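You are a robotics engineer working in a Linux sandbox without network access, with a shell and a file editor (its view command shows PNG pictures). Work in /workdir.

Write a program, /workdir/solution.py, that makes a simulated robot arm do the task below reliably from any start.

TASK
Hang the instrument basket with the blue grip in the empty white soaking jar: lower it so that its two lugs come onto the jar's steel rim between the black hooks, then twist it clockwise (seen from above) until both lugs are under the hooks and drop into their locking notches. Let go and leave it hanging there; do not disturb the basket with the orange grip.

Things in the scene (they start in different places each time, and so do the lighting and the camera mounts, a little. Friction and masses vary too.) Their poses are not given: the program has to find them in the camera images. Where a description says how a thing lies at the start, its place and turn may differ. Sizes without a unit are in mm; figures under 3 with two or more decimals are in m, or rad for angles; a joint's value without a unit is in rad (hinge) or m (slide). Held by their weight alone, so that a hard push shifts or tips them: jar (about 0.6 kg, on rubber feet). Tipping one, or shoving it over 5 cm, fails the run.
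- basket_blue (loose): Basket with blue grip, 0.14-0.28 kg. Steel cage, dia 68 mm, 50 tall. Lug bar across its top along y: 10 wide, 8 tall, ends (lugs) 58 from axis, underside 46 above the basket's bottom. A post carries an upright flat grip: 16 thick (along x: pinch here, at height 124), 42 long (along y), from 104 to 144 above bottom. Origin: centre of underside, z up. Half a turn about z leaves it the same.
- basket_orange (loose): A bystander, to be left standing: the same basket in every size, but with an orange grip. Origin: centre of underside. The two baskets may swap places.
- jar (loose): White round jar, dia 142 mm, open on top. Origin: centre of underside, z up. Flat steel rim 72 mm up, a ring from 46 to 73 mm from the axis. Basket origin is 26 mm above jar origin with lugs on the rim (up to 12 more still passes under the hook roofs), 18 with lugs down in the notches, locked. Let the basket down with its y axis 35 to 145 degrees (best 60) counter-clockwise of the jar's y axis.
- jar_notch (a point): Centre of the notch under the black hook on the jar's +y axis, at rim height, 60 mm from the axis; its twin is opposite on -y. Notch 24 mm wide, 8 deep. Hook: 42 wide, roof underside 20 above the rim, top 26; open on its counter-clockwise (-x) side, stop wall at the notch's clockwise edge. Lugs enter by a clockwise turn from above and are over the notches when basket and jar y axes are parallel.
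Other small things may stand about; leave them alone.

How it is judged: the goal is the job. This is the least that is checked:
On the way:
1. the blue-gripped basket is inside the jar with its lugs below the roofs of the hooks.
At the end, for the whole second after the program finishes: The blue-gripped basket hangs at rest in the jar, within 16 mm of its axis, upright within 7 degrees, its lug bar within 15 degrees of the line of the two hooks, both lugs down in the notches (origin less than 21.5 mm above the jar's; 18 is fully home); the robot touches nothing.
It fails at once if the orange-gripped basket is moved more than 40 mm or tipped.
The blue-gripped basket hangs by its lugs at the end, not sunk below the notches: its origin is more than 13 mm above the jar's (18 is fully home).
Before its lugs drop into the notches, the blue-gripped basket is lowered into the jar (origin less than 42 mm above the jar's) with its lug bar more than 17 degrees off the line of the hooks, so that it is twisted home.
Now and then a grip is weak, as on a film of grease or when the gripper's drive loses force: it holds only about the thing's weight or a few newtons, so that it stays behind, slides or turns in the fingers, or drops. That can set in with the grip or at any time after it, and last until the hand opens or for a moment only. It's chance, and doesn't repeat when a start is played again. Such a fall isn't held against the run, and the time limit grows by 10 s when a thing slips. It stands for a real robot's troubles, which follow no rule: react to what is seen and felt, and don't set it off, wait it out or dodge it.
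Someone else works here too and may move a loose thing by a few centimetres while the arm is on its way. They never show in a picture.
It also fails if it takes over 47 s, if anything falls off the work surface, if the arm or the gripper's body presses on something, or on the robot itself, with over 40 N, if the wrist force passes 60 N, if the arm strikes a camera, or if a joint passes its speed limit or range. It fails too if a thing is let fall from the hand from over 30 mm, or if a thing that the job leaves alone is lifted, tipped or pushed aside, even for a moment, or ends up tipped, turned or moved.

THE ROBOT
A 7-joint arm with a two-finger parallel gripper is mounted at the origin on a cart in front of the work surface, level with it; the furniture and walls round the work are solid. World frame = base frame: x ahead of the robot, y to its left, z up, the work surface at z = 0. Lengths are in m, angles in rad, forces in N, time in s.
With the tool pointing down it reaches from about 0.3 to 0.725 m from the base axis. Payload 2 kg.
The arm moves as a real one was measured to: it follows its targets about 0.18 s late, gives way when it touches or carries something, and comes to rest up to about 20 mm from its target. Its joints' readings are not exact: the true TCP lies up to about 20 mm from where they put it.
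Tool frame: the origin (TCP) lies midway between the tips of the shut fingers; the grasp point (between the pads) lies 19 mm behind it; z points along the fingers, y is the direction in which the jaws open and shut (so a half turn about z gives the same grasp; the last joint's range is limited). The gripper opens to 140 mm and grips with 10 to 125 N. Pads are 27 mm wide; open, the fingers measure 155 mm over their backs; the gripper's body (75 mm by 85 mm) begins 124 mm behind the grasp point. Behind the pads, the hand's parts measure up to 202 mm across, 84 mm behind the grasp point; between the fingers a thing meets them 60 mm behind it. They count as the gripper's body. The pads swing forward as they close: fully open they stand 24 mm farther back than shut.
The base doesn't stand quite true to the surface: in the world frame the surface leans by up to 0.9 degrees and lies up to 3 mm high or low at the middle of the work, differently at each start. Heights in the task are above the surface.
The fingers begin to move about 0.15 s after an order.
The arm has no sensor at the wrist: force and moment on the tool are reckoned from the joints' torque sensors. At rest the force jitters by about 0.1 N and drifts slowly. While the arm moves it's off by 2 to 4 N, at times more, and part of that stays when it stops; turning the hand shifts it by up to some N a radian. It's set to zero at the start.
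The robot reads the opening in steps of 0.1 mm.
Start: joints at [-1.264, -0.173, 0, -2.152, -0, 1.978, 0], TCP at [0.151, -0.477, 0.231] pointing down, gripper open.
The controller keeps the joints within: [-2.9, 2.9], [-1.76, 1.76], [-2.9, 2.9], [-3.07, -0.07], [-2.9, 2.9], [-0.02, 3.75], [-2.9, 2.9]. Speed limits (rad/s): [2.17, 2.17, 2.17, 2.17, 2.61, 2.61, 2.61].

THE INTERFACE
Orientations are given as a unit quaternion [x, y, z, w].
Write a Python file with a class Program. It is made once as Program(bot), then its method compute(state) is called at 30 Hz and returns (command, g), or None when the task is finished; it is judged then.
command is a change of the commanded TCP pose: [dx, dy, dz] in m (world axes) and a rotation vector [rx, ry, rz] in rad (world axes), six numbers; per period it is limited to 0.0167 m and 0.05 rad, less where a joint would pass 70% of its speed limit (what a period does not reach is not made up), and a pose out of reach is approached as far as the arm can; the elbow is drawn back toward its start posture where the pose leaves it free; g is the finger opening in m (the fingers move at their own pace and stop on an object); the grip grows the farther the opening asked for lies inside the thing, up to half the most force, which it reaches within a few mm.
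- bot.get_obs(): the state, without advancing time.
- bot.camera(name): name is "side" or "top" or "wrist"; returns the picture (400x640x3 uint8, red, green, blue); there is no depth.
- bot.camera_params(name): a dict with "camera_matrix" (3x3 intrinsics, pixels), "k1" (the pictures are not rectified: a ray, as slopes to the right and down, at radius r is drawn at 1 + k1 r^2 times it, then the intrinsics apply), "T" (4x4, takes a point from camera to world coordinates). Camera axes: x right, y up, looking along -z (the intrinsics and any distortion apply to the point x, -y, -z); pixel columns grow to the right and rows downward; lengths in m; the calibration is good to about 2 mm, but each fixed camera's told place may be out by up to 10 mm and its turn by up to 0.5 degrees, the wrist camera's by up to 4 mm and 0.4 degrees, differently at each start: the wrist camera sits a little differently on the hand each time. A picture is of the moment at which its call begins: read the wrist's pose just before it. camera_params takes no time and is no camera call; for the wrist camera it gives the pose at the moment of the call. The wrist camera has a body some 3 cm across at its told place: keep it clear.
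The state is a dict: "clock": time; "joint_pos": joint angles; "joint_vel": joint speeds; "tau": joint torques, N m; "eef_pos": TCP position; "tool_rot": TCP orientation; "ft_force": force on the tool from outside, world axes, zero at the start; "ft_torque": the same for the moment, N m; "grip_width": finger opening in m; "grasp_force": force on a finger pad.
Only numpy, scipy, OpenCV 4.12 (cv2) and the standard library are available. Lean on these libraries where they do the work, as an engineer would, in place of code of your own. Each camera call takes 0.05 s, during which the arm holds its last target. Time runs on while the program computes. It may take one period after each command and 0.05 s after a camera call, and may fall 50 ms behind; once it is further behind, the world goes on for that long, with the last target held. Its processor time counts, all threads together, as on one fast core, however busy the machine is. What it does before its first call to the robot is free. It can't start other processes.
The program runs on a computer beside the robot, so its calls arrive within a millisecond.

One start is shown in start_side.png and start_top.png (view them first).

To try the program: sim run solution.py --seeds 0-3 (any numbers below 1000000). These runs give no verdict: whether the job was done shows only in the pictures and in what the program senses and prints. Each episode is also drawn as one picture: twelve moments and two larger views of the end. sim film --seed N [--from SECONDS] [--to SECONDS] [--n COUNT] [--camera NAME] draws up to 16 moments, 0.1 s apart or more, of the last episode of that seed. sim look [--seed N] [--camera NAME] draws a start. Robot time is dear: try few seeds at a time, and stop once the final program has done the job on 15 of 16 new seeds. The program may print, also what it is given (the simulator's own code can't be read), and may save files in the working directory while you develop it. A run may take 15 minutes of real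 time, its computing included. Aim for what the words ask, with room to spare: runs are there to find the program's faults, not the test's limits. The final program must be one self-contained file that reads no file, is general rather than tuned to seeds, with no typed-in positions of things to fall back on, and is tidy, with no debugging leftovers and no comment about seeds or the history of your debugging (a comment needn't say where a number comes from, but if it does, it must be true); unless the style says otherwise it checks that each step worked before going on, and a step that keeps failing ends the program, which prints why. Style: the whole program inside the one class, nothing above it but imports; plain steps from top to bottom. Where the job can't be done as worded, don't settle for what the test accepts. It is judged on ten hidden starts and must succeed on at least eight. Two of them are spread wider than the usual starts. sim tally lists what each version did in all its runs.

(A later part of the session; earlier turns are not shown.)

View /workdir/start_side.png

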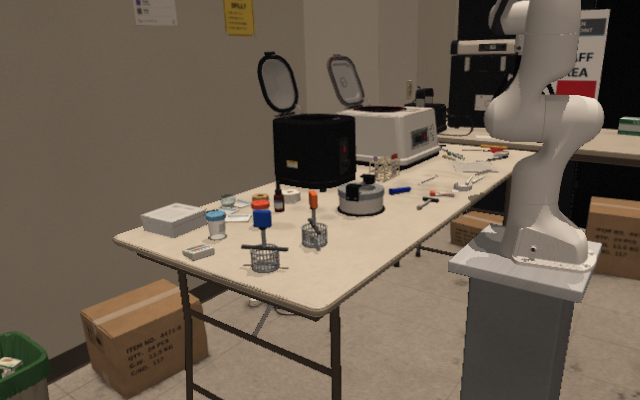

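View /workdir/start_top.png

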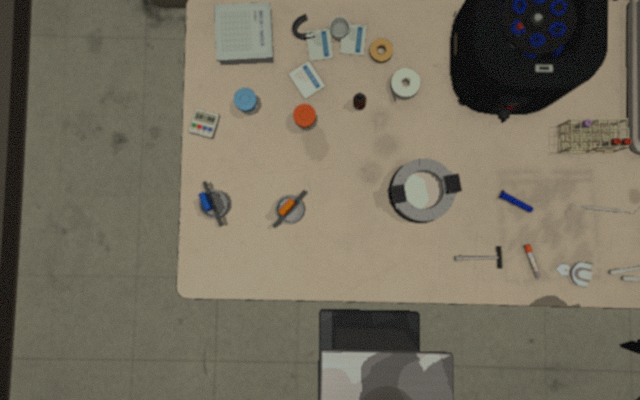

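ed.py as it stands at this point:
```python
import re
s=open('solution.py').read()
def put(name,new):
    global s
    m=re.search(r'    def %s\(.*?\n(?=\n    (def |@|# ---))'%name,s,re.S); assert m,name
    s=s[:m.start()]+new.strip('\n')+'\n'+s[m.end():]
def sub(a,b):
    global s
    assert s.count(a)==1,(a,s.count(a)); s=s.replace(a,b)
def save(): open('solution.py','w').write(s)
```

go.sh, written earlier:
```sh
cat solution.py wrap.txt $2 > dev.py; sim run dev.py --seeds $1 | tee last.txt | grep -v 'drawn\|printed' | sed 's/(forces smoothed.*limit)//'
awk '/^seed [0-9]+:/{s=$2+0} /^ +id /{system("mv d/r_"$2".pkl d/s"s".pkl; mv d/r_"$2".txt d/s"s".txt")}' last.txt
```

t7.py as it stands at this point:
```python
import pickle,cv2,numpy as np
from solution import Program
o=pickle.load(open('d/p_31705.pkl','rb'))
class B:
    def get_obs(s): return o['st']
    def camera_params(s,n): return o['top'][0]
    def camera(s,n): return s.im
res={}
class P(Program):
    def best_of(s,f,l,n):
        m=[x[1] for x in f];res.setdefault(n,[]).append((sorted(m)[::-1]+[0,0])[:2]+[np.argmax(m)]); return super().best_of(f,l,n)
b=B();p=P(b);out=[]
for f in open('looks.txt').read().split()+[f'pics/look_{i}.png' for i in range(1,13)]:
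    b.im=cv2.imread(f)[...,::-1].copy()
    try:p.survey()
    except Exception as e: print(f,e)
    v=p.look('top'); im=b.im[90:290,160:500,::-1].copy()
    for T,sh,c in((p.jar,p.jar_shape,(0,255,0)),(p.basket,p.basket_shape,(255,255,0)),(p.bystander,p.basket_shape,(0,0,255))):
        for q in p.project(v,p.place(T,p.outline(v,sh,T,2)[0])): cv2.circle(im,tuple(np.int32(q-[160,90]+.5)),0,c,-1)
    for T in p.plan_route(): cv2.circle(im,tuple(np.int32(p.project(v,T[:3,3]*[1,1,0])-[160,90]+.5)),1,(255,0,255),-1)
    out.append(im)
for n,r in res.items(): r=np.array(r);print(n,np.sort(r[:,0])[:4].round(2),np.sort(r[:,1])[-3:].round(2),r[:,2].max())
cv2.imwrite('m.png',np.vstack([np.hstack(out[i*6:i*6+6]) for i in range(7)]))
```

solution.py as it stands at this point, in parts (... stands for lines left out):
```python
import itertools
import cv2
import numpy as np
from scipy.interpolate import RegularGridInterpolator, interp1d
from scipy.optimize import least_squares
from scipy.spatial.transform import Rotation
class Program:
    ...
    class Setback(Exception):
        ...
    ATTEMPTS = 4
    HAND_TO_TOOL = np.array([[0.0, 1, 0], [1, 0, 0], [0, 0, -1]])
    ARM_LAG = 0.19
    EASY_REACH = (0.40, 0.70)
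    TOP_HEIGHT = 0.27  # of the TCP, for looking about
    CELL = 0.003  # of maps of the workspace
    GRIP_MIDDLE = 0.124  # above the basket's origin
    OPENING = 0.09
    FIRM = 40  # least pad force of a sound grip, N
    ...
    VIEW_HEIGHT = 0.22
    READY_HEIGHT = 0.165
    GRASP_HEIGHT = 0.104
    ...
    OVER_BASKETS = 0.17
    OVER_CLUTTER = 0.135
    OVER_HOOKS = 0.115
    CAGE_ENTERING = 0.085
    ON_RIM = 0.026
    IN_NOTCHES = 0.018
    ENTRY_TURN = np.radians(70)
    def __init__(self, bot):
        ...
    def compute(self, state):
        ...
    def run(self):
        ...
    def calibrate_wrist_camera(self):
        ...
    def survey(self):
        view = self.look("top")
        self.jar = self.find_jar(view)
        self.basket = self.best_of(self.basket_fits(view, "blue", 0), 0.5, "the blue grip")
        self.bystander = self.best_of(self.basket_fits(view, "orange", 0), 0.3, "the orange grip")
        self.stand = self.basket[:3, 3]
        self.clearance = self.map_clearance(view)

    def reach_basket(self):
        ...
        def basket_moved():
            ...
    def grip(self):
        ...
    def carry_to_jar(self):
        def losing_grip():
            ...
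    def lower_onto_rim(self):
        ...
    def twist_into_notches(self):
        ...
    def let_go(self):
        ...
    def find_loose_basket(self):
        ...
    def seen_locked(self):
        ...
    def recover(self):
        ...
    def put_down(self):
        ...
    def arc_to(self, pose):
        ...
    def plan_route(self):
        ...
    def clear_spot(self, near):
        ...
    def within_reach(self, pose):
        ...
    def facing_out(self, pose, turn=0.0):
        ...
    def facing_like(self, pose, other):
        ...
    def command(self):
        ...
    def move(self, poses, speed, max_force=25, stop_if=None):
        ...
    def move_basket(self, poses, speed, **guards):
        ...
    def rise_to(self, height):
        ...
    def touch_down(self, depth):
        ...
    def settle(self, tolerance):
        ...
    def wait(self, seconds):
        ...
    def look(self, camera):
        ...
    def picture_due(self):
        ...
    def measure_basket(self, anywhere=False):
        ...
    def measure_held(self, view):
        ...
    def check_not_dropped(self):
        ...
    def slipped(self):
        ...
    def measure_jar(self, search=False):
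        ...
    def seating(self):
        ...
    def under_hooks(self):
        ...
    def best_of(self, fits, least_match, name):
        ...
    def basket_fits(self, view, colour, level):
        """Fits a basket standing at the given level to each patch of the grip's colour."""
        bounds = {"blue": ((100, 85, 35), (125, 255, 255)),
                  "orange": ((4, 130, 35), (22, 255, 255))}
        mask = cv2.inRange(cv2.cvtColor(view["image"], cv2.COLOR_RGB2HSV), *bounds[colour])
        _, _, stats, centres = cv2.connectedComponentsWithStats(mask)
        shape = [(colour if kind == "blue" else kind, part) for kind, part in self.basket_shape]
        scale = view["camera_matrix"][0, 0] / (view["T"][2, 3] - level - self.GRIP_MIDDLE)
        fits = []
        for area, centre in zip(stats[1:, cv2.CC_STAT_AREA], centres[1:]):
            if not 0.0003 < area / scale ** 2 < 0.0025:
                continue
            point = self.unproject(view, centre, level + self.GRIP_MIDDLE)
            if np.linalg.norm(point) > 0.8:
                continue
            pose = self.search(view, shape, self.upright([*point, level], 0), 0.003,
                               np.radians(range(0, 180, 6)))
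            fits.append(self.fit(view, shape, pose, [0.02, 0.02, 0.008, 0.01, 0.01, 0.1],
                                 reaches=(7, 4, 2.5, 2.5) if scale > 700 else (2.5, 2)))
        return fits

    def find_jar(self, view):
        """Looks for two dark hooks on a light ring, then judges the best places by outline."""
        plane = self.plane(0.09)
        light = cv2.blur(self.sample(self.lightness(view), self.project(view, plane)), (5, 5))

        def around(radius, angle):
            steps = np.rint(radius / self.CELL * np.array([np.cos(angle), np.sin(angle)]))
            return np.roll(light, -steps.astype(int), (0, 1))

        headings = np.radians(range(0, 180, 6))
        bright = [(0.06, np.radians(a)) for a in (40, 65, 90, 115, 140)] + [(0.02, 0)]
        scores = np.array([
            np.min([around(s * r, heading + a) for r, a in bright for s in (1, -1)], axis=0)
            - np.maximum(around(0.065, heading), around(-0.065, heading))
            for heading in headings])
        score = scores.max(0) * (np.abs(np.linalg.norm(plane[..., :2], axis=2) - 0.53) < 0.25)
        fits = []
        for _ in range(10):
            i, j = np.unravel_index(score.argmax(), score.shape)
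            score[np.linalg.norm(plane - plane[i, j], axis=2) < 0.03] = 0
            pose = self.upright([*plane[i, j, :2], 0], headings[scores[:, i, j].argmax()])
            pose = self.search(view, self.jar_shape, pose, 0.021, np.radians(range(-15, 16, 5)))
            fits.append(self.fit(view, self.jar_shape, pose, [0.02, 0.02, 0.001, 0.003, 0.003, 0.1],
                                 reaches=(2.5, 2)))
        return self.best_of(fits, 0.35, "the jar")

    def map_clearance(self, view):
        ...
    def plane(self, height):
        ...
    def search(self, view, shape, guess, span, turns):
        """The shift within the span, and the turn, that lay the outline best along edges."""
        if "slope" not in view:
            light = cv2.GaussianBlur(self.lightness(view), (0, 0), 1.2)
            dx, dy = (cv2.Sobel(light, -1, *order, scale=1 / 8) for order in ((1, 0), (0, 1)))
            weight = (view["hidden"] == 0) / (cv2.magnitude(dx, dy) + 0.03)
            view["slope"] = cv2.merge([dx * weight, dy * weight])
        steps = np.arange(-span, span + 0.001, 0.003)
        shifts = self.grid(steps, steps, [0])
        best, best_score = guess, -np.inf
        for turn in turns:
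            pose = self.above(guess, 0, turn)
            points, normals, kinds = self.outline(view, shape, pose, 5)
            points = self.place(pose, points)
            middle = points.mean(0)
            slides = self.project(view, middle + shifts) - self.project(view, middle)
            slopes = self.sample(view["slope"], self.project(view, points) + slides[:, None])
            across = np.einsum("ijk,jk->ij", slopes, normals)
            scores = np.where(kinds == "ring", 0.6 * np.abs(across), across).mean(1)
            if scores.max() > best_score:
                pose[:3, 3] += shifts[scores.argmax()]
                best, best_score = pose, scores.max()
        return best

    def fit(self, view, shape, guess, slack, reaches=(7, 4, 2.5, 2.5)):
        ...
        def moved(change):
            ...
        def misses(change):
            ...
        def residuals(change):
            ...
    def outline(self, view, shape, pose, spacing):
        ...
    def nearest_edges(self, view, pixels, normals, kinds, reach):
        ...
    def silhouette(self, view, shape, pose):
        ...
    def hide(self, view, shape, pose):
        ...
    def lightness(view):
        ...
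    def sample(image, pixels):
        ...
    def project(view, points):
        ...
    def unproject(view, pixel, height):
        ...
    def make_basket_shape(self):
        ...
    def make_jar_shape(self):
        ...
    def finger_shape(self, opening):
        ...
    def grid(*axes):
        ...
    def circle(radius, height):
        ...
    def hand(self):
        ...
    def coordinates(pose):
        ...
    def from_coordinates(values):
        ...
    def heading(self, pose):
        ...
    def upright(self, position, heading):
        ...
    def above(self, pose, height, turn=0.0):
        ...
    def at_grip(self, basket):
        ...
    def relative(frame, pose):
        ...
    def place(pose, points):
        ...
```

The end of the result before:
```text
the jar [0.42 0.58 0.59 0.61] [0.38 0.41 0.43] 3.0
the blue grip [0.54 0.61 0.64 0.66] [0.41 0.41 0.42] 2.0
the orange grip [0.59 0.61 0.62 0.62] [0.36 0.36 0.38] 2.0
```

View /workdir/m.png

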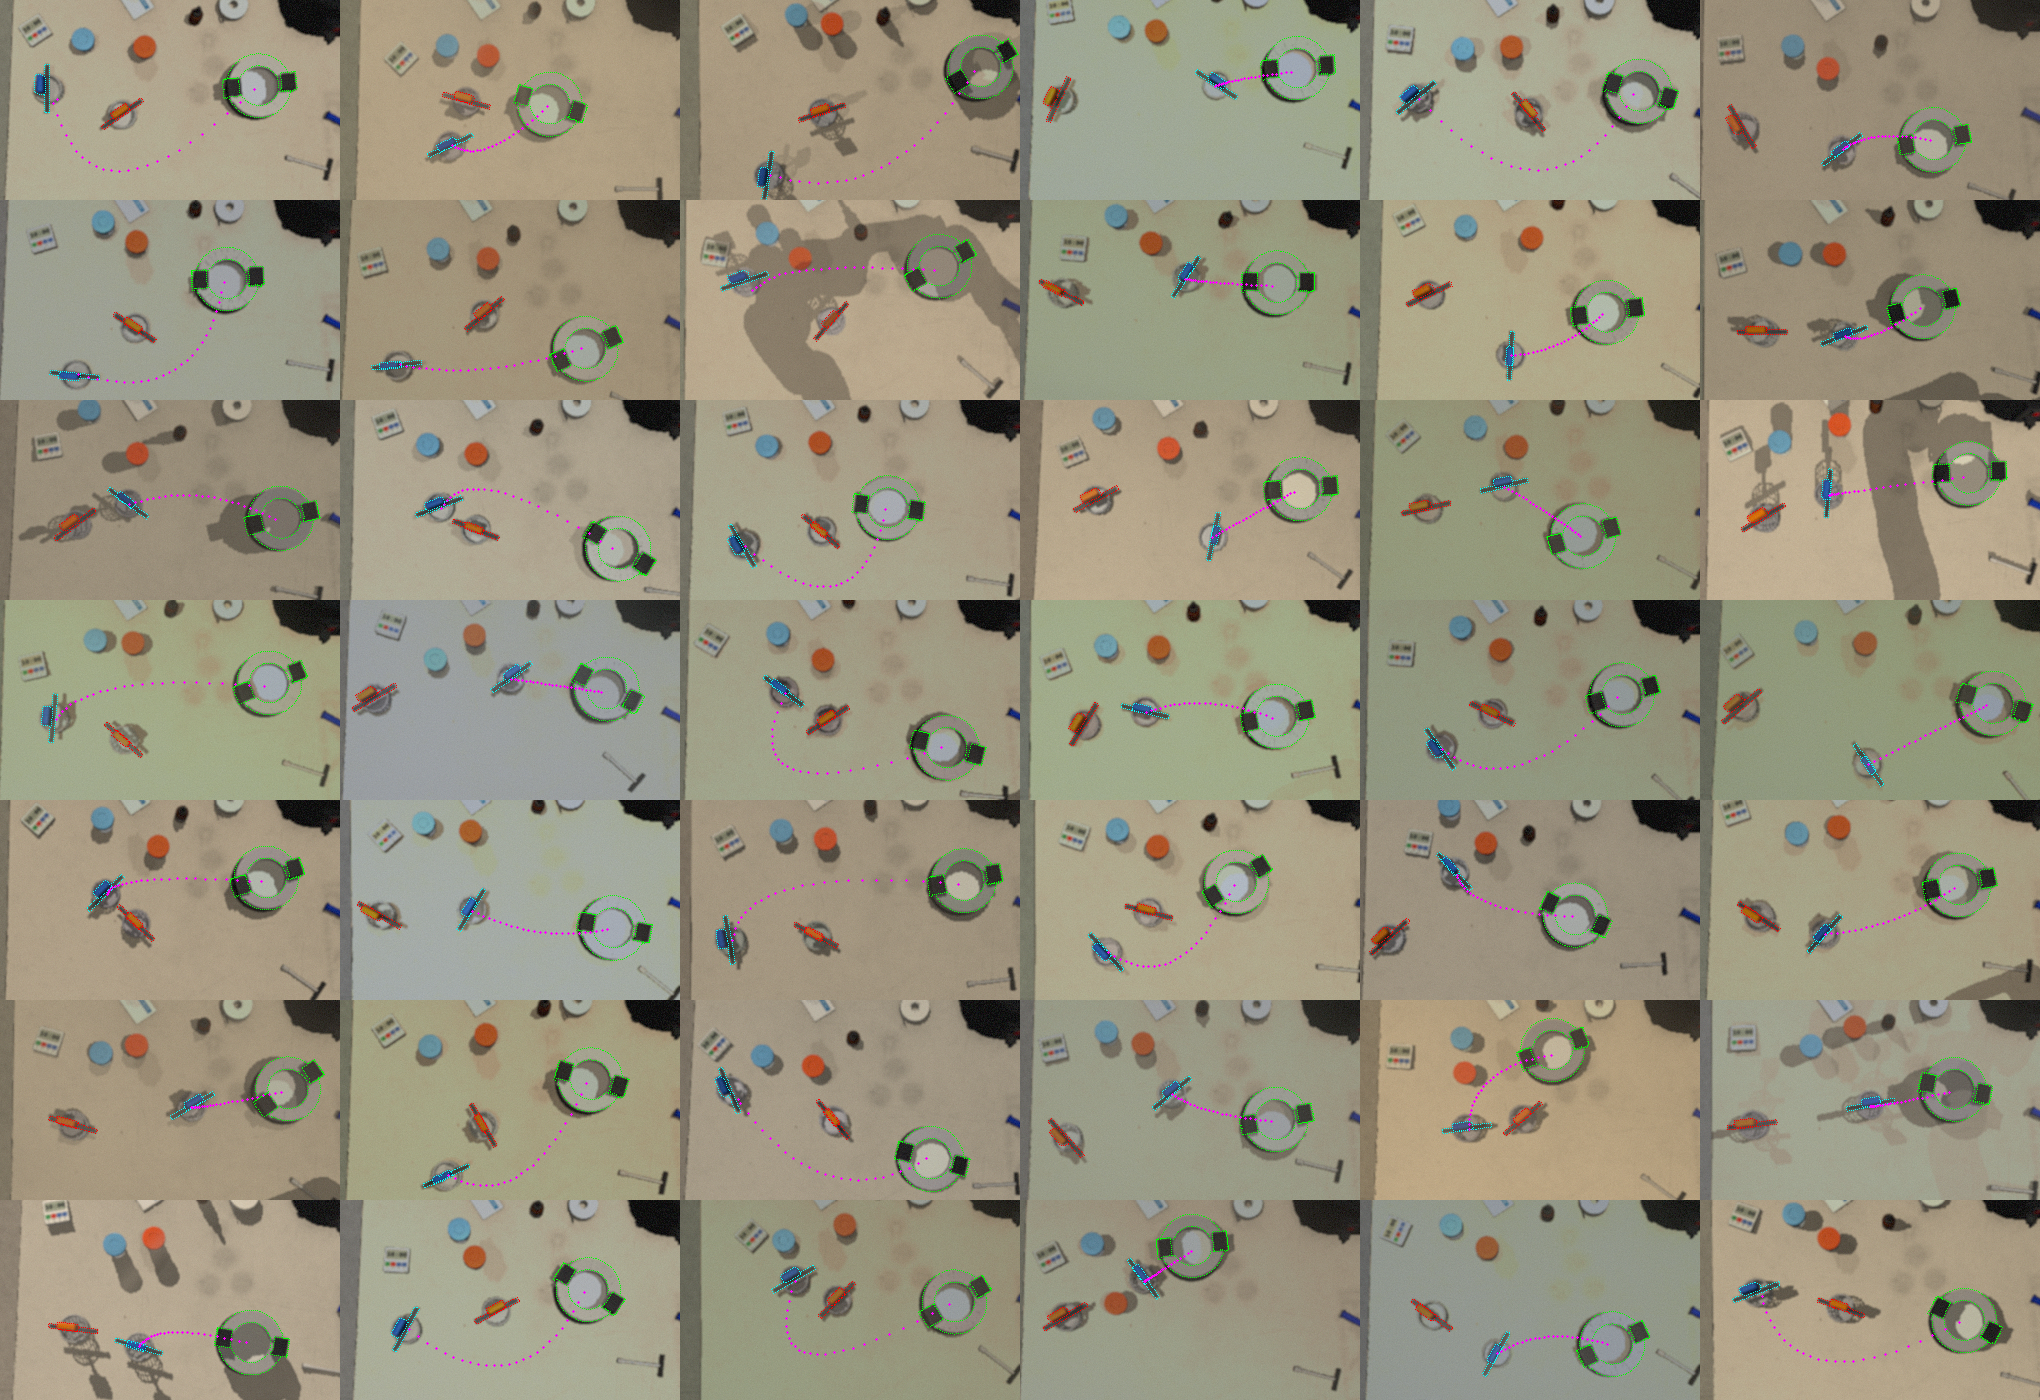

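```bash
cd /workdir; python3 - <<'E'
from ed import *
sub('0.5, "the blue grip")','0.45, "the blue grip")')
sub("- 0.53) < 0.25)","- 0.54) < 0.26)")
save()
E
for i in 301 307 323 333 338; do bash go.sh $i; grep drawn last.txt; grep '< grip\|< twist' d/s$i.txt; done
```

```text
seed 301: ran (25.4 s, 0.72 s of it while the program computed)
  peaks : {'wrist_N': 5.85, 'joint_speed': 0.44}; upsets: ['basket_blue was moved 23 mm at 3.0 s']
    Locked: 2 mm off the axis, 19 mm up, 0 degrees off the hooks.
    id 336990 seat 1.7 18.6 0.4 t 23.7
1 run
seed 301 drawn, picture: /workdir/pics/film_46_301.png
8.12 < grip 397.8 353.7 107.8 -10.7 -0.4 -1.2
22.12 < twist_into_notches 617.0 -180.4 124.5 -61.2 -2.9 -0.0
seed 307: ran (26.61 s, 0.53 s of it while the program computed)
  peaks : {'wrist_N': 5.79, 'joint_speed': 0.41}
    Locked: 3 mm off the axis, 15 mm up, 0 degrees off the hooks.
    id 500320 seat 2.7 15.0 -0.2 t 25.1
1 run
seed 307 drawn, picture: /workdir/pics/film_47_307.png
8.78 < grip 605.3 360.2 105.4 107.7 -1.3 -1.6
23.48 < twist_into_notches 631.7 -119.1 119.3 -63.3 -1.0 0.4
seed 323: ran (1.83 s, 0.33 s of it while the program computed)
  peaks : {'wrist_N': 0.07, 'joint_speed': 0.0}
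    Stopped: the orange grip is not seen.
    id 188134  t 0.0
1 run
seed 333: ran (25.45 s, 0.42 s of it while the program computed)
  peaks : {'wrist_N': 5.8, 'joint_speed': 0.41}
    Locked: 0 mm off the axis, 16 mm up, 1 degrees off the hooks.
    id 185505 seat 0.4 15.7 0.9 t 23.9
1 run
seed 333 drawn, picture: /workdir/pics/film_49_333.png
8.28 < grip 508.3 286.3 109.9 97.4 -0.6 -1.6
22.32 < twist_into_notches 692.1 69.1 126.2 -69.3 -0.4 0.2
seed 338: ran (21.6 s, 0.48 s of it while the program computed)
  peaks : {'wrist_N': 6.62, 'joint_speed': 0.41}
    Locked: 2 mm off the axis, 17 mm up, 0 degrees off the hooks.
    id 367584 seat 2.2 17.2 0.1 t 20.1
1 run
seed 338 drawn, picture: /workdir/pics/film_50_338.png
7.35 < grip 629.1 214.6 105.3 36.6 -0.9 -1.6
18.47 < twist_into_notches 699.8 92.1 124.3 -84.7 -1.2 -1.0
```

```bash
cd /workdir; cat d/s323.txt | tail -5; cat > t8.py <<'E'
import pickle,cv2,numpy as np,solution,glob
log,views,fits=pickle.load(open('d/s323.pkl','rb'))
im=cv2.imdecode(views[1]['jpg'],1);h=cv2.cvtColor(im,cv2.COLOR_RGB2HSV);m=cv2.inRange(h,(4,130,35),(22,255,255))
lk=cv2.imread(open('looks.txt').read().split()[24])
cv2.imwrite('m.png',cv2.resize(np.hstack([x[90:260,170:380] for x in (im[...,::-1],cv2.cvtColor(m,8),lk)]),None,fx=3,fy=3))
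for f in sorted(glob.glob('d/s*.pkl')):
    log,views,fits=pickle.load(open(f,'rb'));v=views[1];im=v['image'] if 'image' in v else cv2.imdecode(v['jpg'],1);h=cv2.cvtColor(cv2.blur(im,(3,3)),cv2.COLOR_RGB2HSV);print(f,end=' ')
    for c in('blue','orange','jar'):
        F=sorted([x for x in fits if x[0]==1 and x[1]==c],key=lambda x:-x[3])
        if F: u=np.int32(solution.Program.project(v,F[0][2][:3,3]+[0,0,.14])+.5);print(c,h[u[1],u[0]],[round(float(x[3]),2) for x in F[:2]],end=' ')
    print(h[280,300])
E
python3 t8.py
```

View /workdir/m.png

```text
0.05   fit 1 blue 0.15 738.8 274.6 0.4 169.6 -0.1 0.0 | rel  w 139.9 gf 0
0.05   fit 1 blue 0.75 575.0 264.3 -5.0 135.3 0.0 -0.2 | rel  w 139.9 gf 0
0.05   fit 1 blue 0.39 524.0 -285.4 -0.5 68.5 -0.1 -0.5 | rel  w 139.9 gf 0
0.05   fit 1 orange 0.11 675.8 143.1 1.0 138.9 0.0 0.1 | rel  w 139.9 gf 0
0.05   fit 1 orange 0.11 500.7 192.5 -0.0 171.8 -0.1 0.0 | rel  w 139.9 gf 0
d/s10.pkl blue [109 142 149] [0.81, 0.29] orange [ 13 199 200] [0.87, 0.09] jar [ 24  31 196] [0.89, 0.23] [ 18  62 180]
d/s101.pkl jar [105  11 184] [0.33, 0.22] [ 23  46 178]
d/s2.pkl blue [108 171 146] [0.79, 0.24] orange [ 15 240 186] [0.83, 0.23] jar [ 28  35 183] [0.85, 0.2] [ 19  59 181]
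d/s20.pkl blue [107 195 136] [0.88, 0.32] orange [ 14 234 192] [0.84, 0.15] jar [ 25  31 108] [0.9, 0.23] [ 18  51 151]
d/s21.pkl blue [110 138 137] [0.95, 0.39] orange [ 14 180 164] [0.66, 0.07] jar [ 25  13 115] [0.95, 0.22] [ 22  45 165]
d/s22.pkl blue [108 175 169] [0.75, 0.33] orange [ 21 210 171] [0.89, 0.09] jar [107  23 180] [0.9, 0.23] [ 40  22 171]
d/s23.pkl blue [107 192 121] [0.84, 0.2] orange [ 13 233 171] [0.96, 0.29] jar [ 17  55 120] [0.93, 0.27] [ 18  70 160]
d/s24.pkl blue [108 184 155] [0.82, 0.23] orange [ 20 172 153] [0.96, 0.12] jar [110  15 157] [0.45, 0.18] [105  10 155]
d/s25.pkl blue [112 132 131] [0.71, 0.29] orange [ 11 190 188] [0.86, 0.16] jar [ 21  41 118] [0.79, 0.16] [ 18  58 171]
d/s26.pkl blue [110 142 147] [0.78, 0.24] orange [ 16 191 168] [0.71, 0.09] jar [107  13 175] [0.85, 0.21] [ 24  37 166]
d/s27.pkl blue [109 198 135] [0.78, 0.28] orange [ 16 235 162] [0.81, 0.11] jar [ 14  37 118] [0.85, 0.31] [ 22  51 161]
d/s3.pkl blue [108 164 145] [0.67, 0.24] orange [ 13 223 207] [0.76, 0.16] jar [ 21  36 204] [0.42, 0.17] [ 18  50 177]
d/s301.pkl blue [108 187 116] [0.88, 0.44] orange [ 14 235 168] [0.85, 0.23] jar [ 17  52 123] [0.89, 0.35] [ 19  63 166]
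d/s307.pkl blue [111 140 135] [0.89, 0.31] orange [ 11 185 143] [0.83, 0.07] jar [ 17  44 145] [0.87, 0.26] [ 18  57 134]
d/s323.pkl blue [109 179 148] [0.75, 0.39] orange [ 15 216 169] [0.11, 0.11] jar [ 21  38 108] [0.85, 0.36] [ 18  57 173]
d/s333.pkl blue [112 102 125] [0.75, 0.25] orange [ 12 193 192] [0.74, 0.07] jar [ 20  52 192] [0.92, 0.34] [ 19  76 185]
d/s338.pkl blue [109 160 143] [0.8, 0.26] orange [ 15 193 152] [0.67, 0.15] jar [ 83   6 157] [0.89, 0.27] [ 37  34 158]
d/s4.pkl blue [107 193 160] [0.84, 0.29] orange [ 19 216 162] [0.86, 0.09] jar [106  22 177] [0.85, 0.18] [ 45  18 168]
d/s5.pkl blue [108 185 154] [0.91, 0.27] orange [ 18 223 159] [0.89, 0.11] jar [110  28 179] [0.76, 0.29] [ 43  28 164]
d/s6.pkl blue [110 154 142] [0.8, 0.29] orange [ 19 178 146] [0.84, 0.12] jar [111  12 151] [0.84, 0.25] [ 40  10 147]
d/s7.pkl blue [108 192 137] [0.76, 0.28] orange [ 19 229 147] [0.76, 0.09] jar [108  16 155] [0.76, 0.23] [ 33  36 148]
d/s8.pkl blue [107 174 144] [0.93, 0.25] orange [ 21 221 164] [0.72, 0.12] jar [105  28 182] [0.94, 0.17] [ 44  30 170]
d/s9.pkl blue [108 174 145] [0.74, 0.29] orange [ 19 206 165] [0.93, 0.09] jar [105  15 174] [0.83, 0.21] [ 35  38 167]
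```

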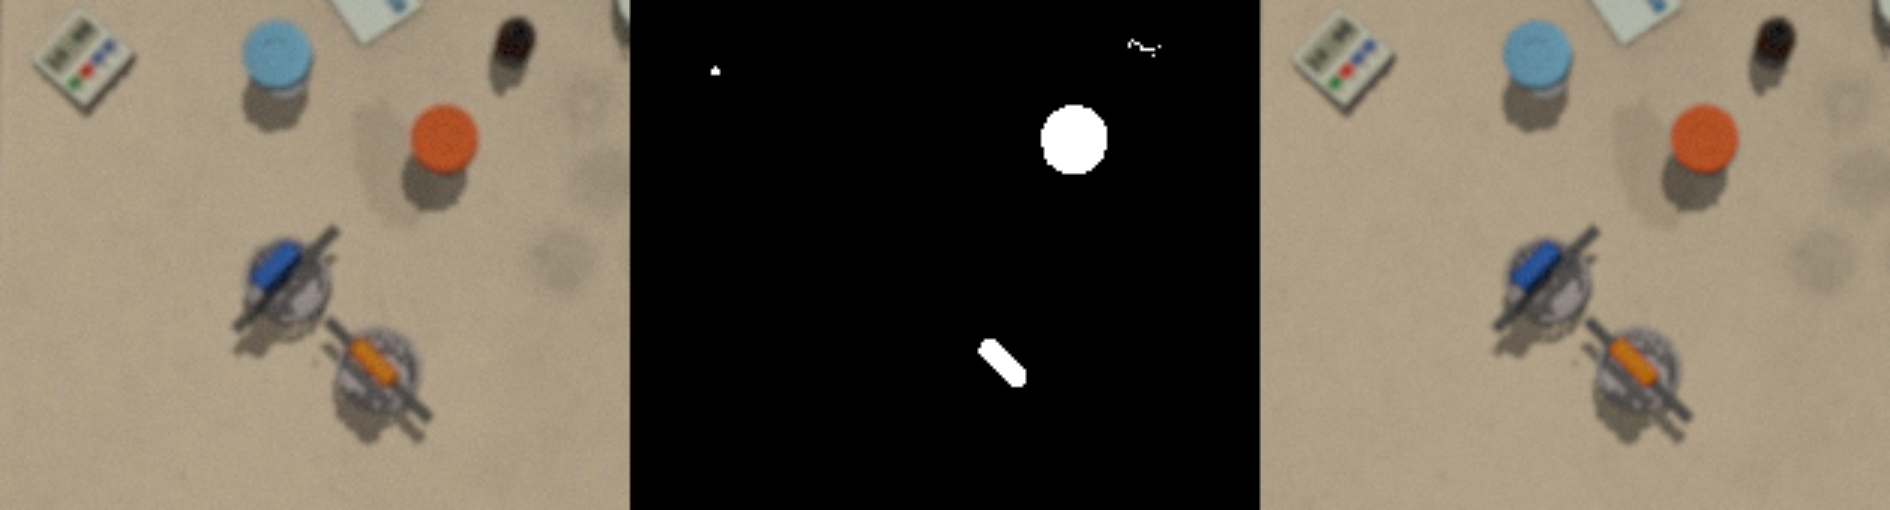

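```bash
cd /workdir; python3 - <<'E'
from ed import *
sub('''            scores = np.where(kinds == "ring", 0.6 * np.abs(across), across).mean(1)
''','''            either_way = np.isin(kinds, ["ring", "orange"])
            scores = np.where(either_way, 0.6 * np.abs(across), across).mean(1)
''')
sub("(100, 85, 35)","(100, 72, 35)"); sub("(22, 255, 255)","(27, 255, 255)")
sub("_, _, stats, centres =","count, labels, stats, centres =")
sub('''        for area, centre in zip(stats[1:, cv2.CC_STAT_AREA], centres[1:]):
            if not 0.0003 < area / scale ** 2 < 0.0025:
''','''        for label in range(1, count):
            if not 0.0003 < stats[label, cv2.CC_STAT_AREA] / scale ** 2 < 0.0028:
''')
sub("self.unproject(view, centre, level","self.unproject(view, centres[label], level")
sub('''            pose = self.search(view, shape, self.upright([*point, level], 0), 0.003,
                               np.radians(range(0, 180, 6)))
            fits.append(self.fit(view, shape, pose, [0.02, 0.02, 0.008, 0.01, 0.01, 0.1],
                                 reaches=(7, 4, 2.5, 2.5) if scale > 700 else (2.5, 2)))
''','''            axis = cv2.fitLine(cv2.findNonZero(np.uint8(labels == label)), cv2.DIST_L2, 0, 0.1, 0.01)
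            dx, dy = self.unproject(view, centres[label] + axis[:2, 0], height) - point
            guess = self.upright([*point, level], np.arctan2(dy, dx))
            for pose in (guess, self.search(view, shape, guess, 0.003, np.radians(range(0, 180, 6)))):
                fits.append(self.fit(view, shape, pose, [0.02, 0.02, 0.008, 0.01, 0.01, 0.1],
                                     reaches=(7, 4, 2.5, 2.5) if scale > 700 else (2.5, 2)))
''')
sub("centres[label], level + self.GRIP_MIDDLE)","centres[label], height)")
sub('''        scale = view["camera_matrix"][0, 0] / (view["T"][2, 3] - level - self.GRIP_MIDDLE)
''','''        height = level + self.GRIP_MIDDLE
        scale = view["camera_matrix"][0, 0] / (view["T"][2, 3] - height)
''')
save()
E
sed -i 's/m=\[x\[1\] for x in f\];/bb=max(f,key=lambda x:x[1]);m=[bb[1]]+[x[1] for x in f if np.linalg.norm((x[0]-bb[0])[:2,3])>.02];/' t7.py; python3 t7.py; sim run solution.py --seeds 323| grep -v printed;  sim run solution.py --seeds 101 | grep -v printed
```

```text
the jar [0.42 0.58 0.59 0.61] [0.36 0.37 0.41] 0.0
the blue grip [0.56 0.62 0.66 0.67] [0.41 0.43 0.44] 0.0
the orange grip [0.62 0.62 0.66 0.66] [0.34 0.36 0.38] 0.0
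seed 323: ran (23.34 s, 0.53 s of it while the program computed)
  peaks (forces smoothed over 0.04 s; joint_speed as a share of its limit): {'wrist_N': 5.56, 'joint_speed': 0.42}
    Locked: 2 mm off the axis, 18 mm up, 0 degrees off the hooks.
seed 323 drawn, picture: /workdir/pics/film_51_323.png
1 run
seed 101: ran (25.59 s, 0.56 s of it while the program computed)
  peaks (forces smoothed over 0.04 s; joint_speed as a share of its limit): {'wrist_N': 4.99, 'joint_speed': 0.41}
    Locked: 3 mm off the axis, 16 mm up, 1 degrees off the hooks.
seed 101 drawn, picture: /workdir/pics/film_52_101.png
1 run
```

```bash
cd /workdir; md5sum solution.py; (sim run solution.py --seeds 500-507; sim run solution.py --seeds 508-515) | tee a.txt | grep -v 'drawn\|printed' | sed 's/(forces smoothed.*limit)//'; python3 -c "
import cv2,numpy as np
f=[l.split()[-1] for l in open('a.txt') if 'drawn' in l]
ims=[cv2.imread(x) for x in f]; ims=[np.hstack([i[745:1045,180:420],i[725:1025,715:985]]) for i in ims]
ims+=[ims[0]*0]*(16-len(ims))
cv2.imwrite('m.png',np.vstack([np.hstack(ims[i*4:i*4+4]) for i in range(4)]))"
```

View /workdir/m.png

```text
c6ec1a64fc5bab92dc7183d03e695383  solution.py
seed 500: ran (21.28 s, 0.45 s of it while the program computed)
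  peaks : {'wrist_N': 5.01, 'joint_speed': 0.43}; upsets: ['basket_blue was moved 22 mm at 4.1 s']
    Locked: 0 mm off the axis, 18 mm up, 0 degrees off the hooks.
seed 501: ran (26.24 s, 0.47 s of it while the program computed)
  peaks : {'wrist_N': 8.05, 'joint_speed': 0.41}
    Attempt 1: the basket slipped or caught on something on the way.
    Locked: 0 mm off the axis, 17 mm up, 1 degrees off the hooks.
seed 502: ran (25.87 s, 0.58 s of it while the program computed)
  peaks : {'wrist_N': 5.84, 'joint_speed': 0.42}; upsets: ['basket_blue was moved 20 mm at 3.5 s']
    Locked: 1 mm off the axis, 14 mm up, 0 degrees off the hooks.
seed 503: ran (24.17 s, 0.52 s of it while the program computed)
  peaks : {'wrist_N': 6.87, 'joint_speed': 0.42}
    Locked: 3 mm off the axis, 16 mm up, 0 degrees off the hooks.
seed 504: ran (24.0 s, 0.58 s of it while the program computed)
  peaks : {'wrist_N': 6.61, 'joint_speed': 0.43}
    Locked: 4 mm off the axis, 17 mm up, 0 degrees off the hooks.
seed 505: ran (24.5 s, 0.53 s of it while the program computed)
  peaks : {'wrist_N': 6.02, 'joint_speed': 0.42}
    Locked: 4 mm off the axis, 16 mm up, 0 degrees off the hooks.
seed 506: ran (22.97 s, 0.49 s of it while the program computed)
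  peaks : {'wrist_N': 6.21, 'joint_speed': 0.41}; upsets: ['basket_blue was moved 34 mm at 3.4 s']
    Locked: 3 mm off the axis, 16 mm up, 0 degrees off the hooks.
seed 507: ran (32.37 s, 0.92 s of it while the program computed)
  peaks : {'wrist_N': 8.01, 'joint_speed': 0.42}
    Attempt 2: the lugs were not felt to drop into the notches.
    Locked: 5 mm off the axis, 13 mm up, 2 degrees off the hooks.
8 run
seed 508: ran (24.75 s, 0.58 s of it while the program computed)
  peaks : {'wrist_N': 6.0, 'joint_speed': 0.42}; upsets: ['basket_blue was moved 34 mm at 4.7 s']
    Locked: 5 mm off the axis, 13 mm up, 0 degrees off the hooks.
seed 509: ran (22.7 s, 0.53 s of it while the program computed)
  peaks : {'wrist_N': 6.91, 'joint_speed': 0.42}
    Locked: 4 mm off the axis, 16 mm up, 0 degrees off the hooks.
seed 510: ran (25.32 s, 0.58 s of it while the program computed)
  peaks : {'wrist_N': 5.44, 'joint_speed': 0.42}
    Locked: 1 mm off the axis, 18 mm up, 0 degrees off the hooks.
seed 511: ran (24.44 s, 0.51 s of it while the program computed)
  peaks : {'wrist_N': 4.72, 'joint_speed': 0.43}
    Attempt 1: the basket slipped or caught on something on the way.
    Locked: 3 mm off the axis, 16 mm up, 0 degrees off the hooks.
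seed 512: ran (21.34 s, 0.54 s of it while the program computed)
  peaks : {'wrist_N': 6.98, 'joint_speed': 0.42}
    Locked: 1 mm off the axis, 16 mm up, 0 degrees off the hooks.
seed 513: ran (25.86 s, 0.54 s of it while the program computed)
  peaks : {'wrist_N': 6.45, 'joint_speed': 0.41}; upsets: ['basket_blue was moved 31 mm at 3.6 s']
    Locked: 4 mm off the axis, 17 mm up, 0 degrees off the hooks.
seed 514: ran (33.14 s, 0.47 s of it while the program computed)
  peaks : {'wrist_N': 5.81, 'joint_speed': 0.42}
    Attempt 1: the basket slipped or caught on something on the way.
    Locked: 3 mm off the axis, 14 mm up, 0 degrees off the hooks.
seed 515: ran (24.9 s, 0.9 s of it while the program computed)
  peaks : {'wrist_N': 5.48, 'joint_speed': 0.42}
    Locked: 9 mm off the axis, 17 mm up, 1 degrees off the hooks.
8 run
```

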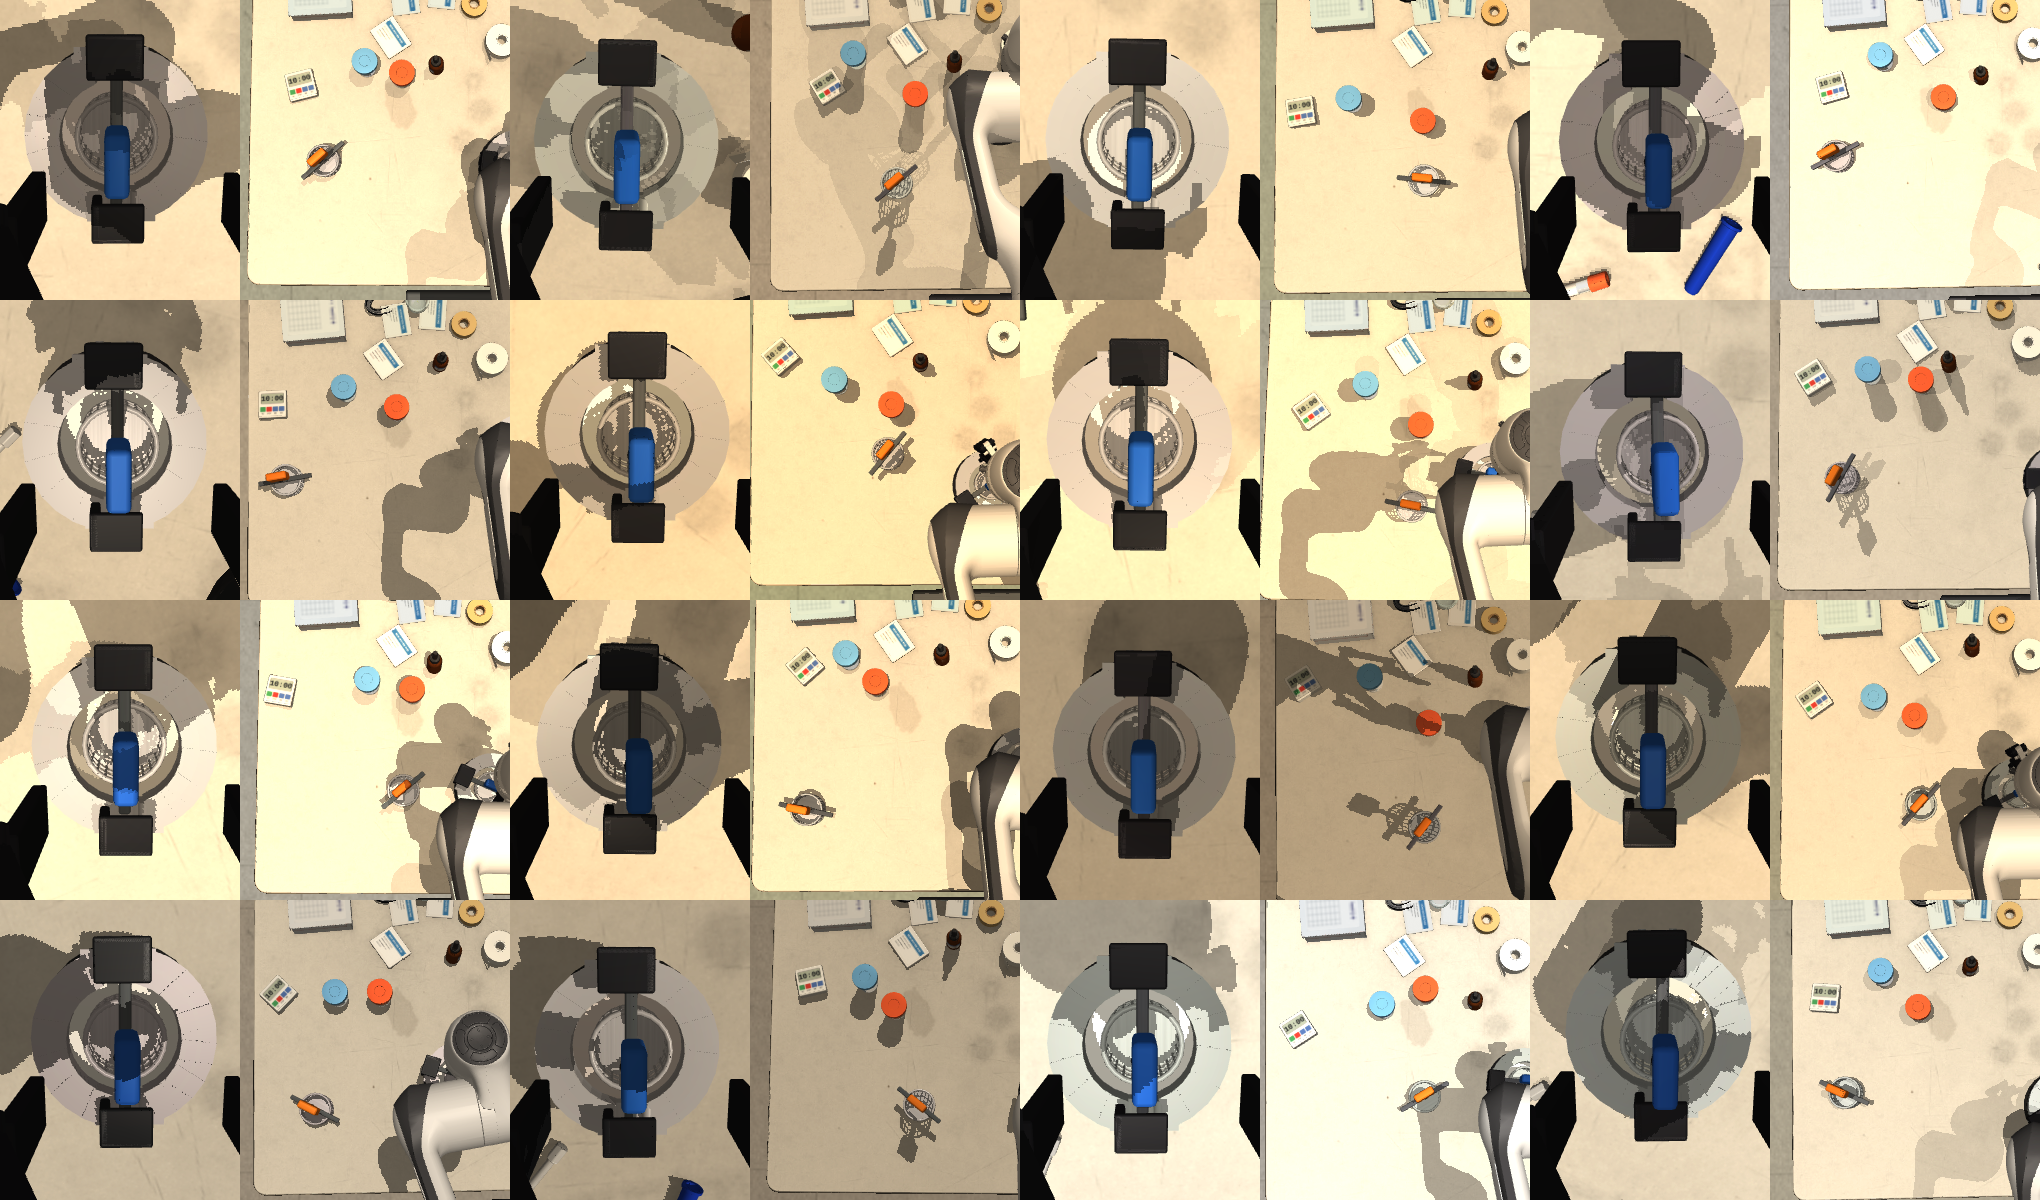

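```bash
cd /workdir; (sim film --seed 507 --from 17 --to 31 --n 8 --camera wrist; sim film --seed 515 --from 15 --to 24 --n 8 --camera wrist; sim film --seed 514 --from 7 --to 17 --n 8 --camera wrist) | grep -o '/workdir/pics/.*png' > f.txt; python3 -c "
import cv2,numpy as np
cv2.imwrite('m.png',cv2.resize(np.vstack([cv2.imread(f) for f in open('f.txt').read().split()]),None,fx=1.5,fy=1.5,interpolation=cv2.INTER_CUBIC))"; sim tally | tail -25; md5sum solution.py; grep -n -i 'seed\|open(\|pickle' solution.py; wc -l solution.py
```

View /workdir/m.png

```text
version 1, probe.py: 2 runs, on seeds 0-1; peak wrist force 0 N, highest fall 0 mm, largest shift of a thing to be left alone 0 mm
version 2, p2.py: 3 runs, on seeds 2-4; peak wrist force 15 N, highest fall 0 mm, largest shift of a thing to be left alone 0 mm
version 3, p2.py: 2 runs, on seeds 10-11; peak wrist force 2 N, highest fall 0 mm, largest shift of a thing to be left alone 0 mm
version 4, dev.py: 9 runs, on seeds 2-10; peak wrist force 7 N, highest fall 0 mm, largest shift of a thing to be left alone 0 mm
version 5, dev.py: 8 runs, on seeds 20-27; peak wrist force 14 N, highest fall 0 mm, largest shift of a thing to be left alone 0 mm
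version 6, dev.py: 5 runs, on seeds 20,22,24-26; peak wrist force 8 N, highest fall 0 mm, largest shift of a thing to be left alone 0 mm
version 7, dev.py: 4 runs, on seeds 20,22,24,26; peak wrist force 6 N, highest fall 55 mm, largest shift of a thing to be left alone 0 mm
version 8, dev.py: 3 runs, on seeds 20,23,25; peak wrist force 7 N, highest fall 137 mm, largest shift of a thing to be left alone 16 mm
version 9, solution.py: 8 runs, on seeds 100-107; peak wrist force 7 N, highest fall 0 mm, largest shift of a thing to be left alone 0 mm
version 10, dev.py: 1 runs, on seeds 101; peak wrist force 0 N, highest fall 0 mm, largest shift of a thing to be left alone 0 mm
version 11, dev.py: 5 runs, on seeds 301,307,323,333,338; peak wrist force 7 N, highest fall 0 mm, largest shift of a thing to be left alone 0 mm
version 12, solution.py as it stands: 18 runs, on seeds 101,323,500-515; peak wrist force 8 N, highest fall 0 mm, largest shift of a thing to be left alone 0 mm
c6ec1a64fc5bab92dc7183d03e695383  solution.py
785 solution.py
```

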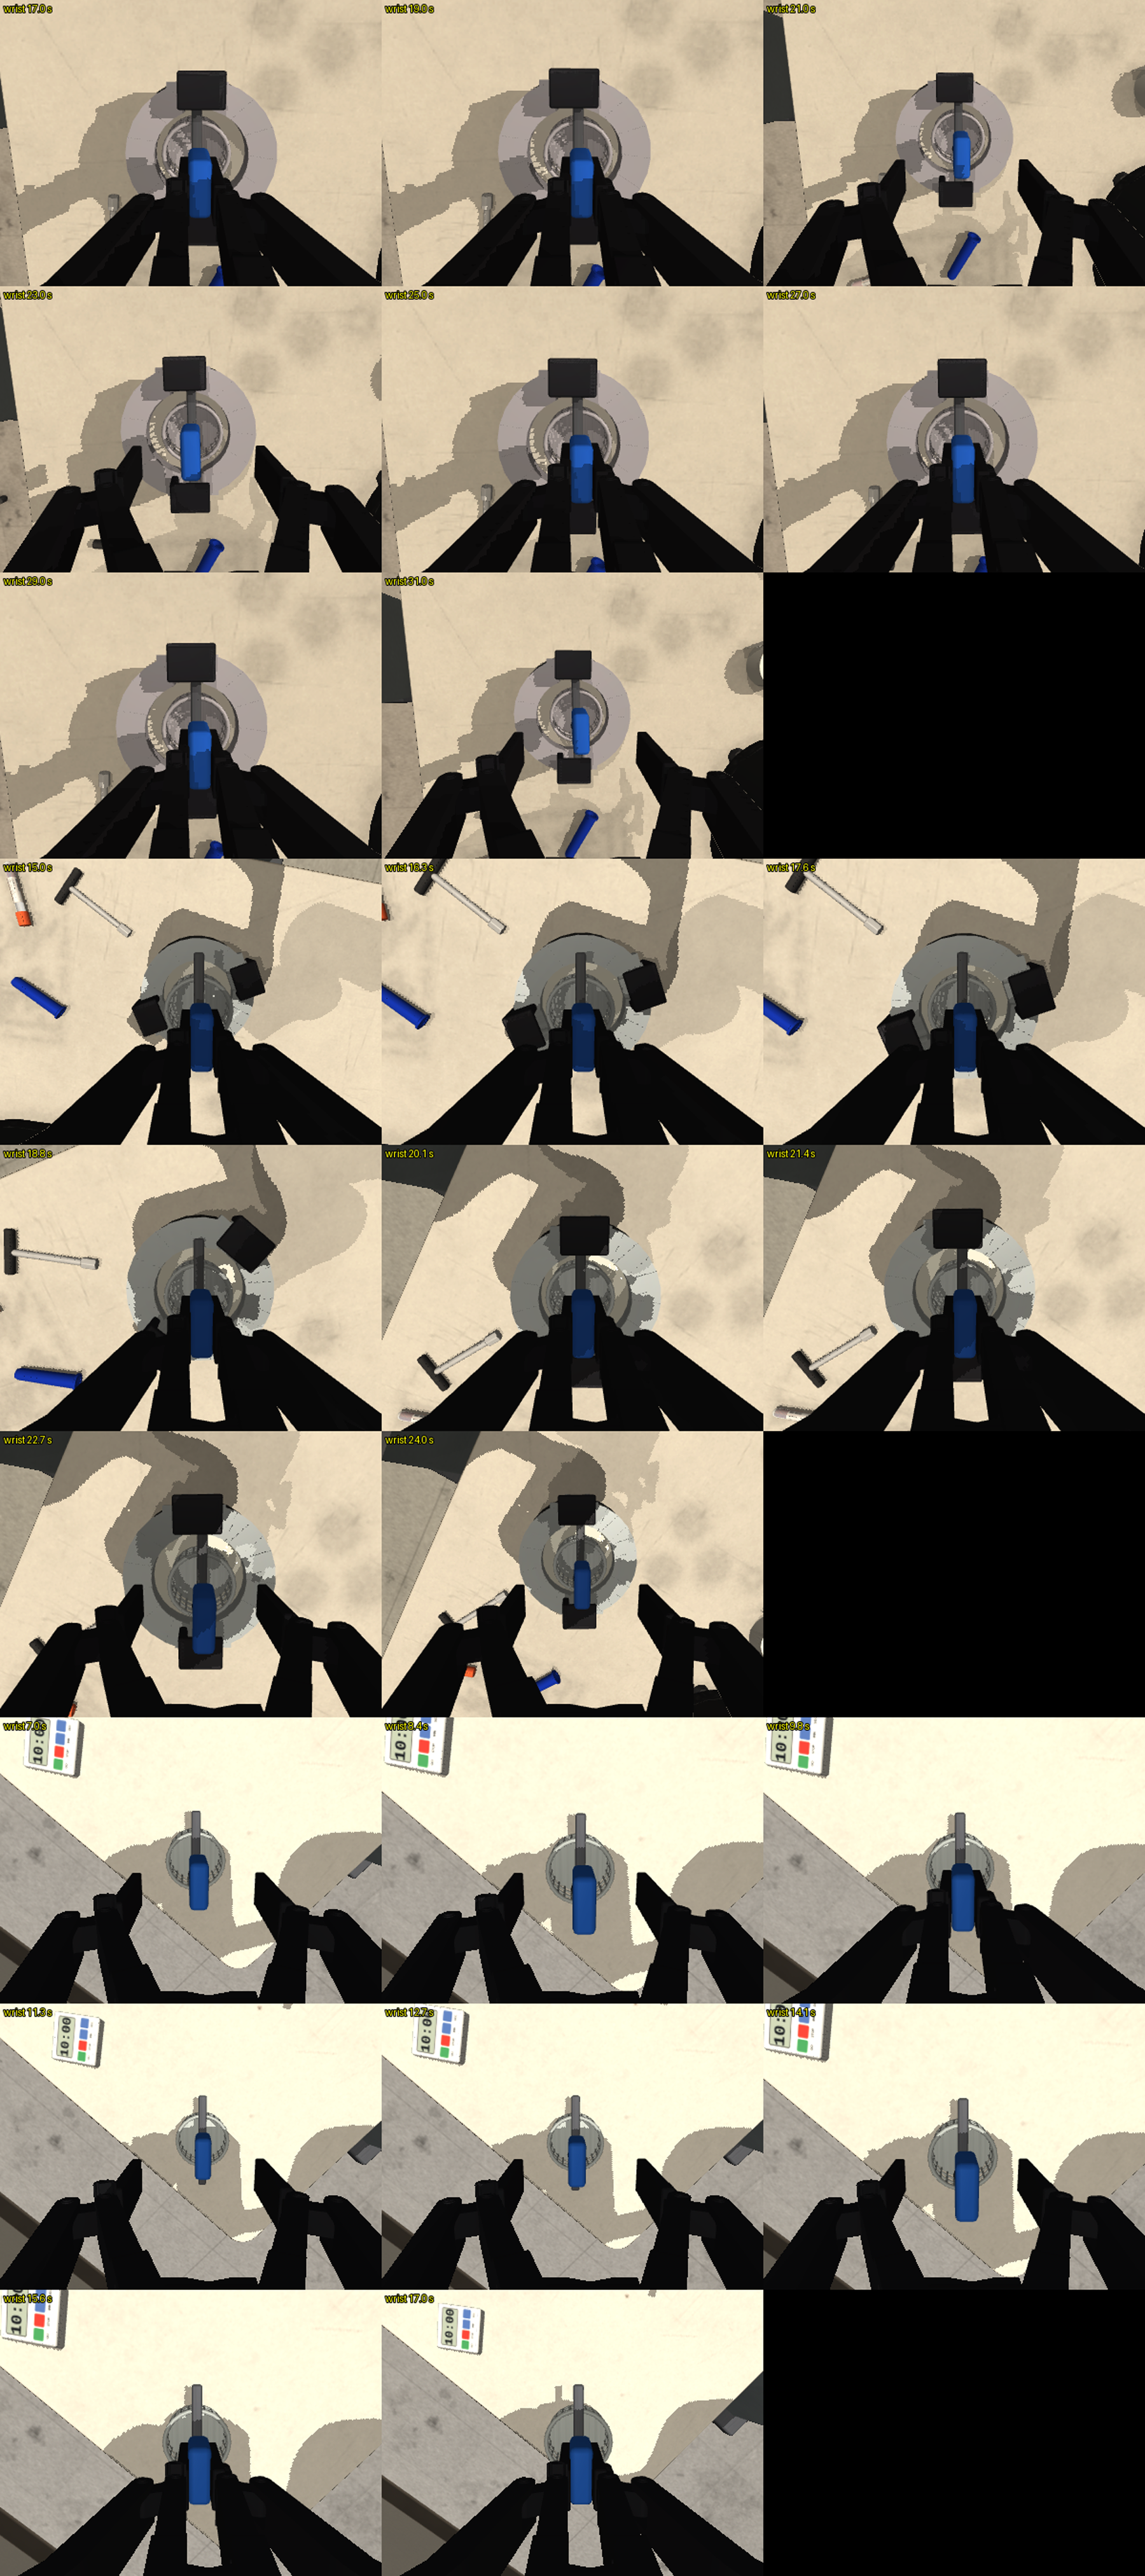

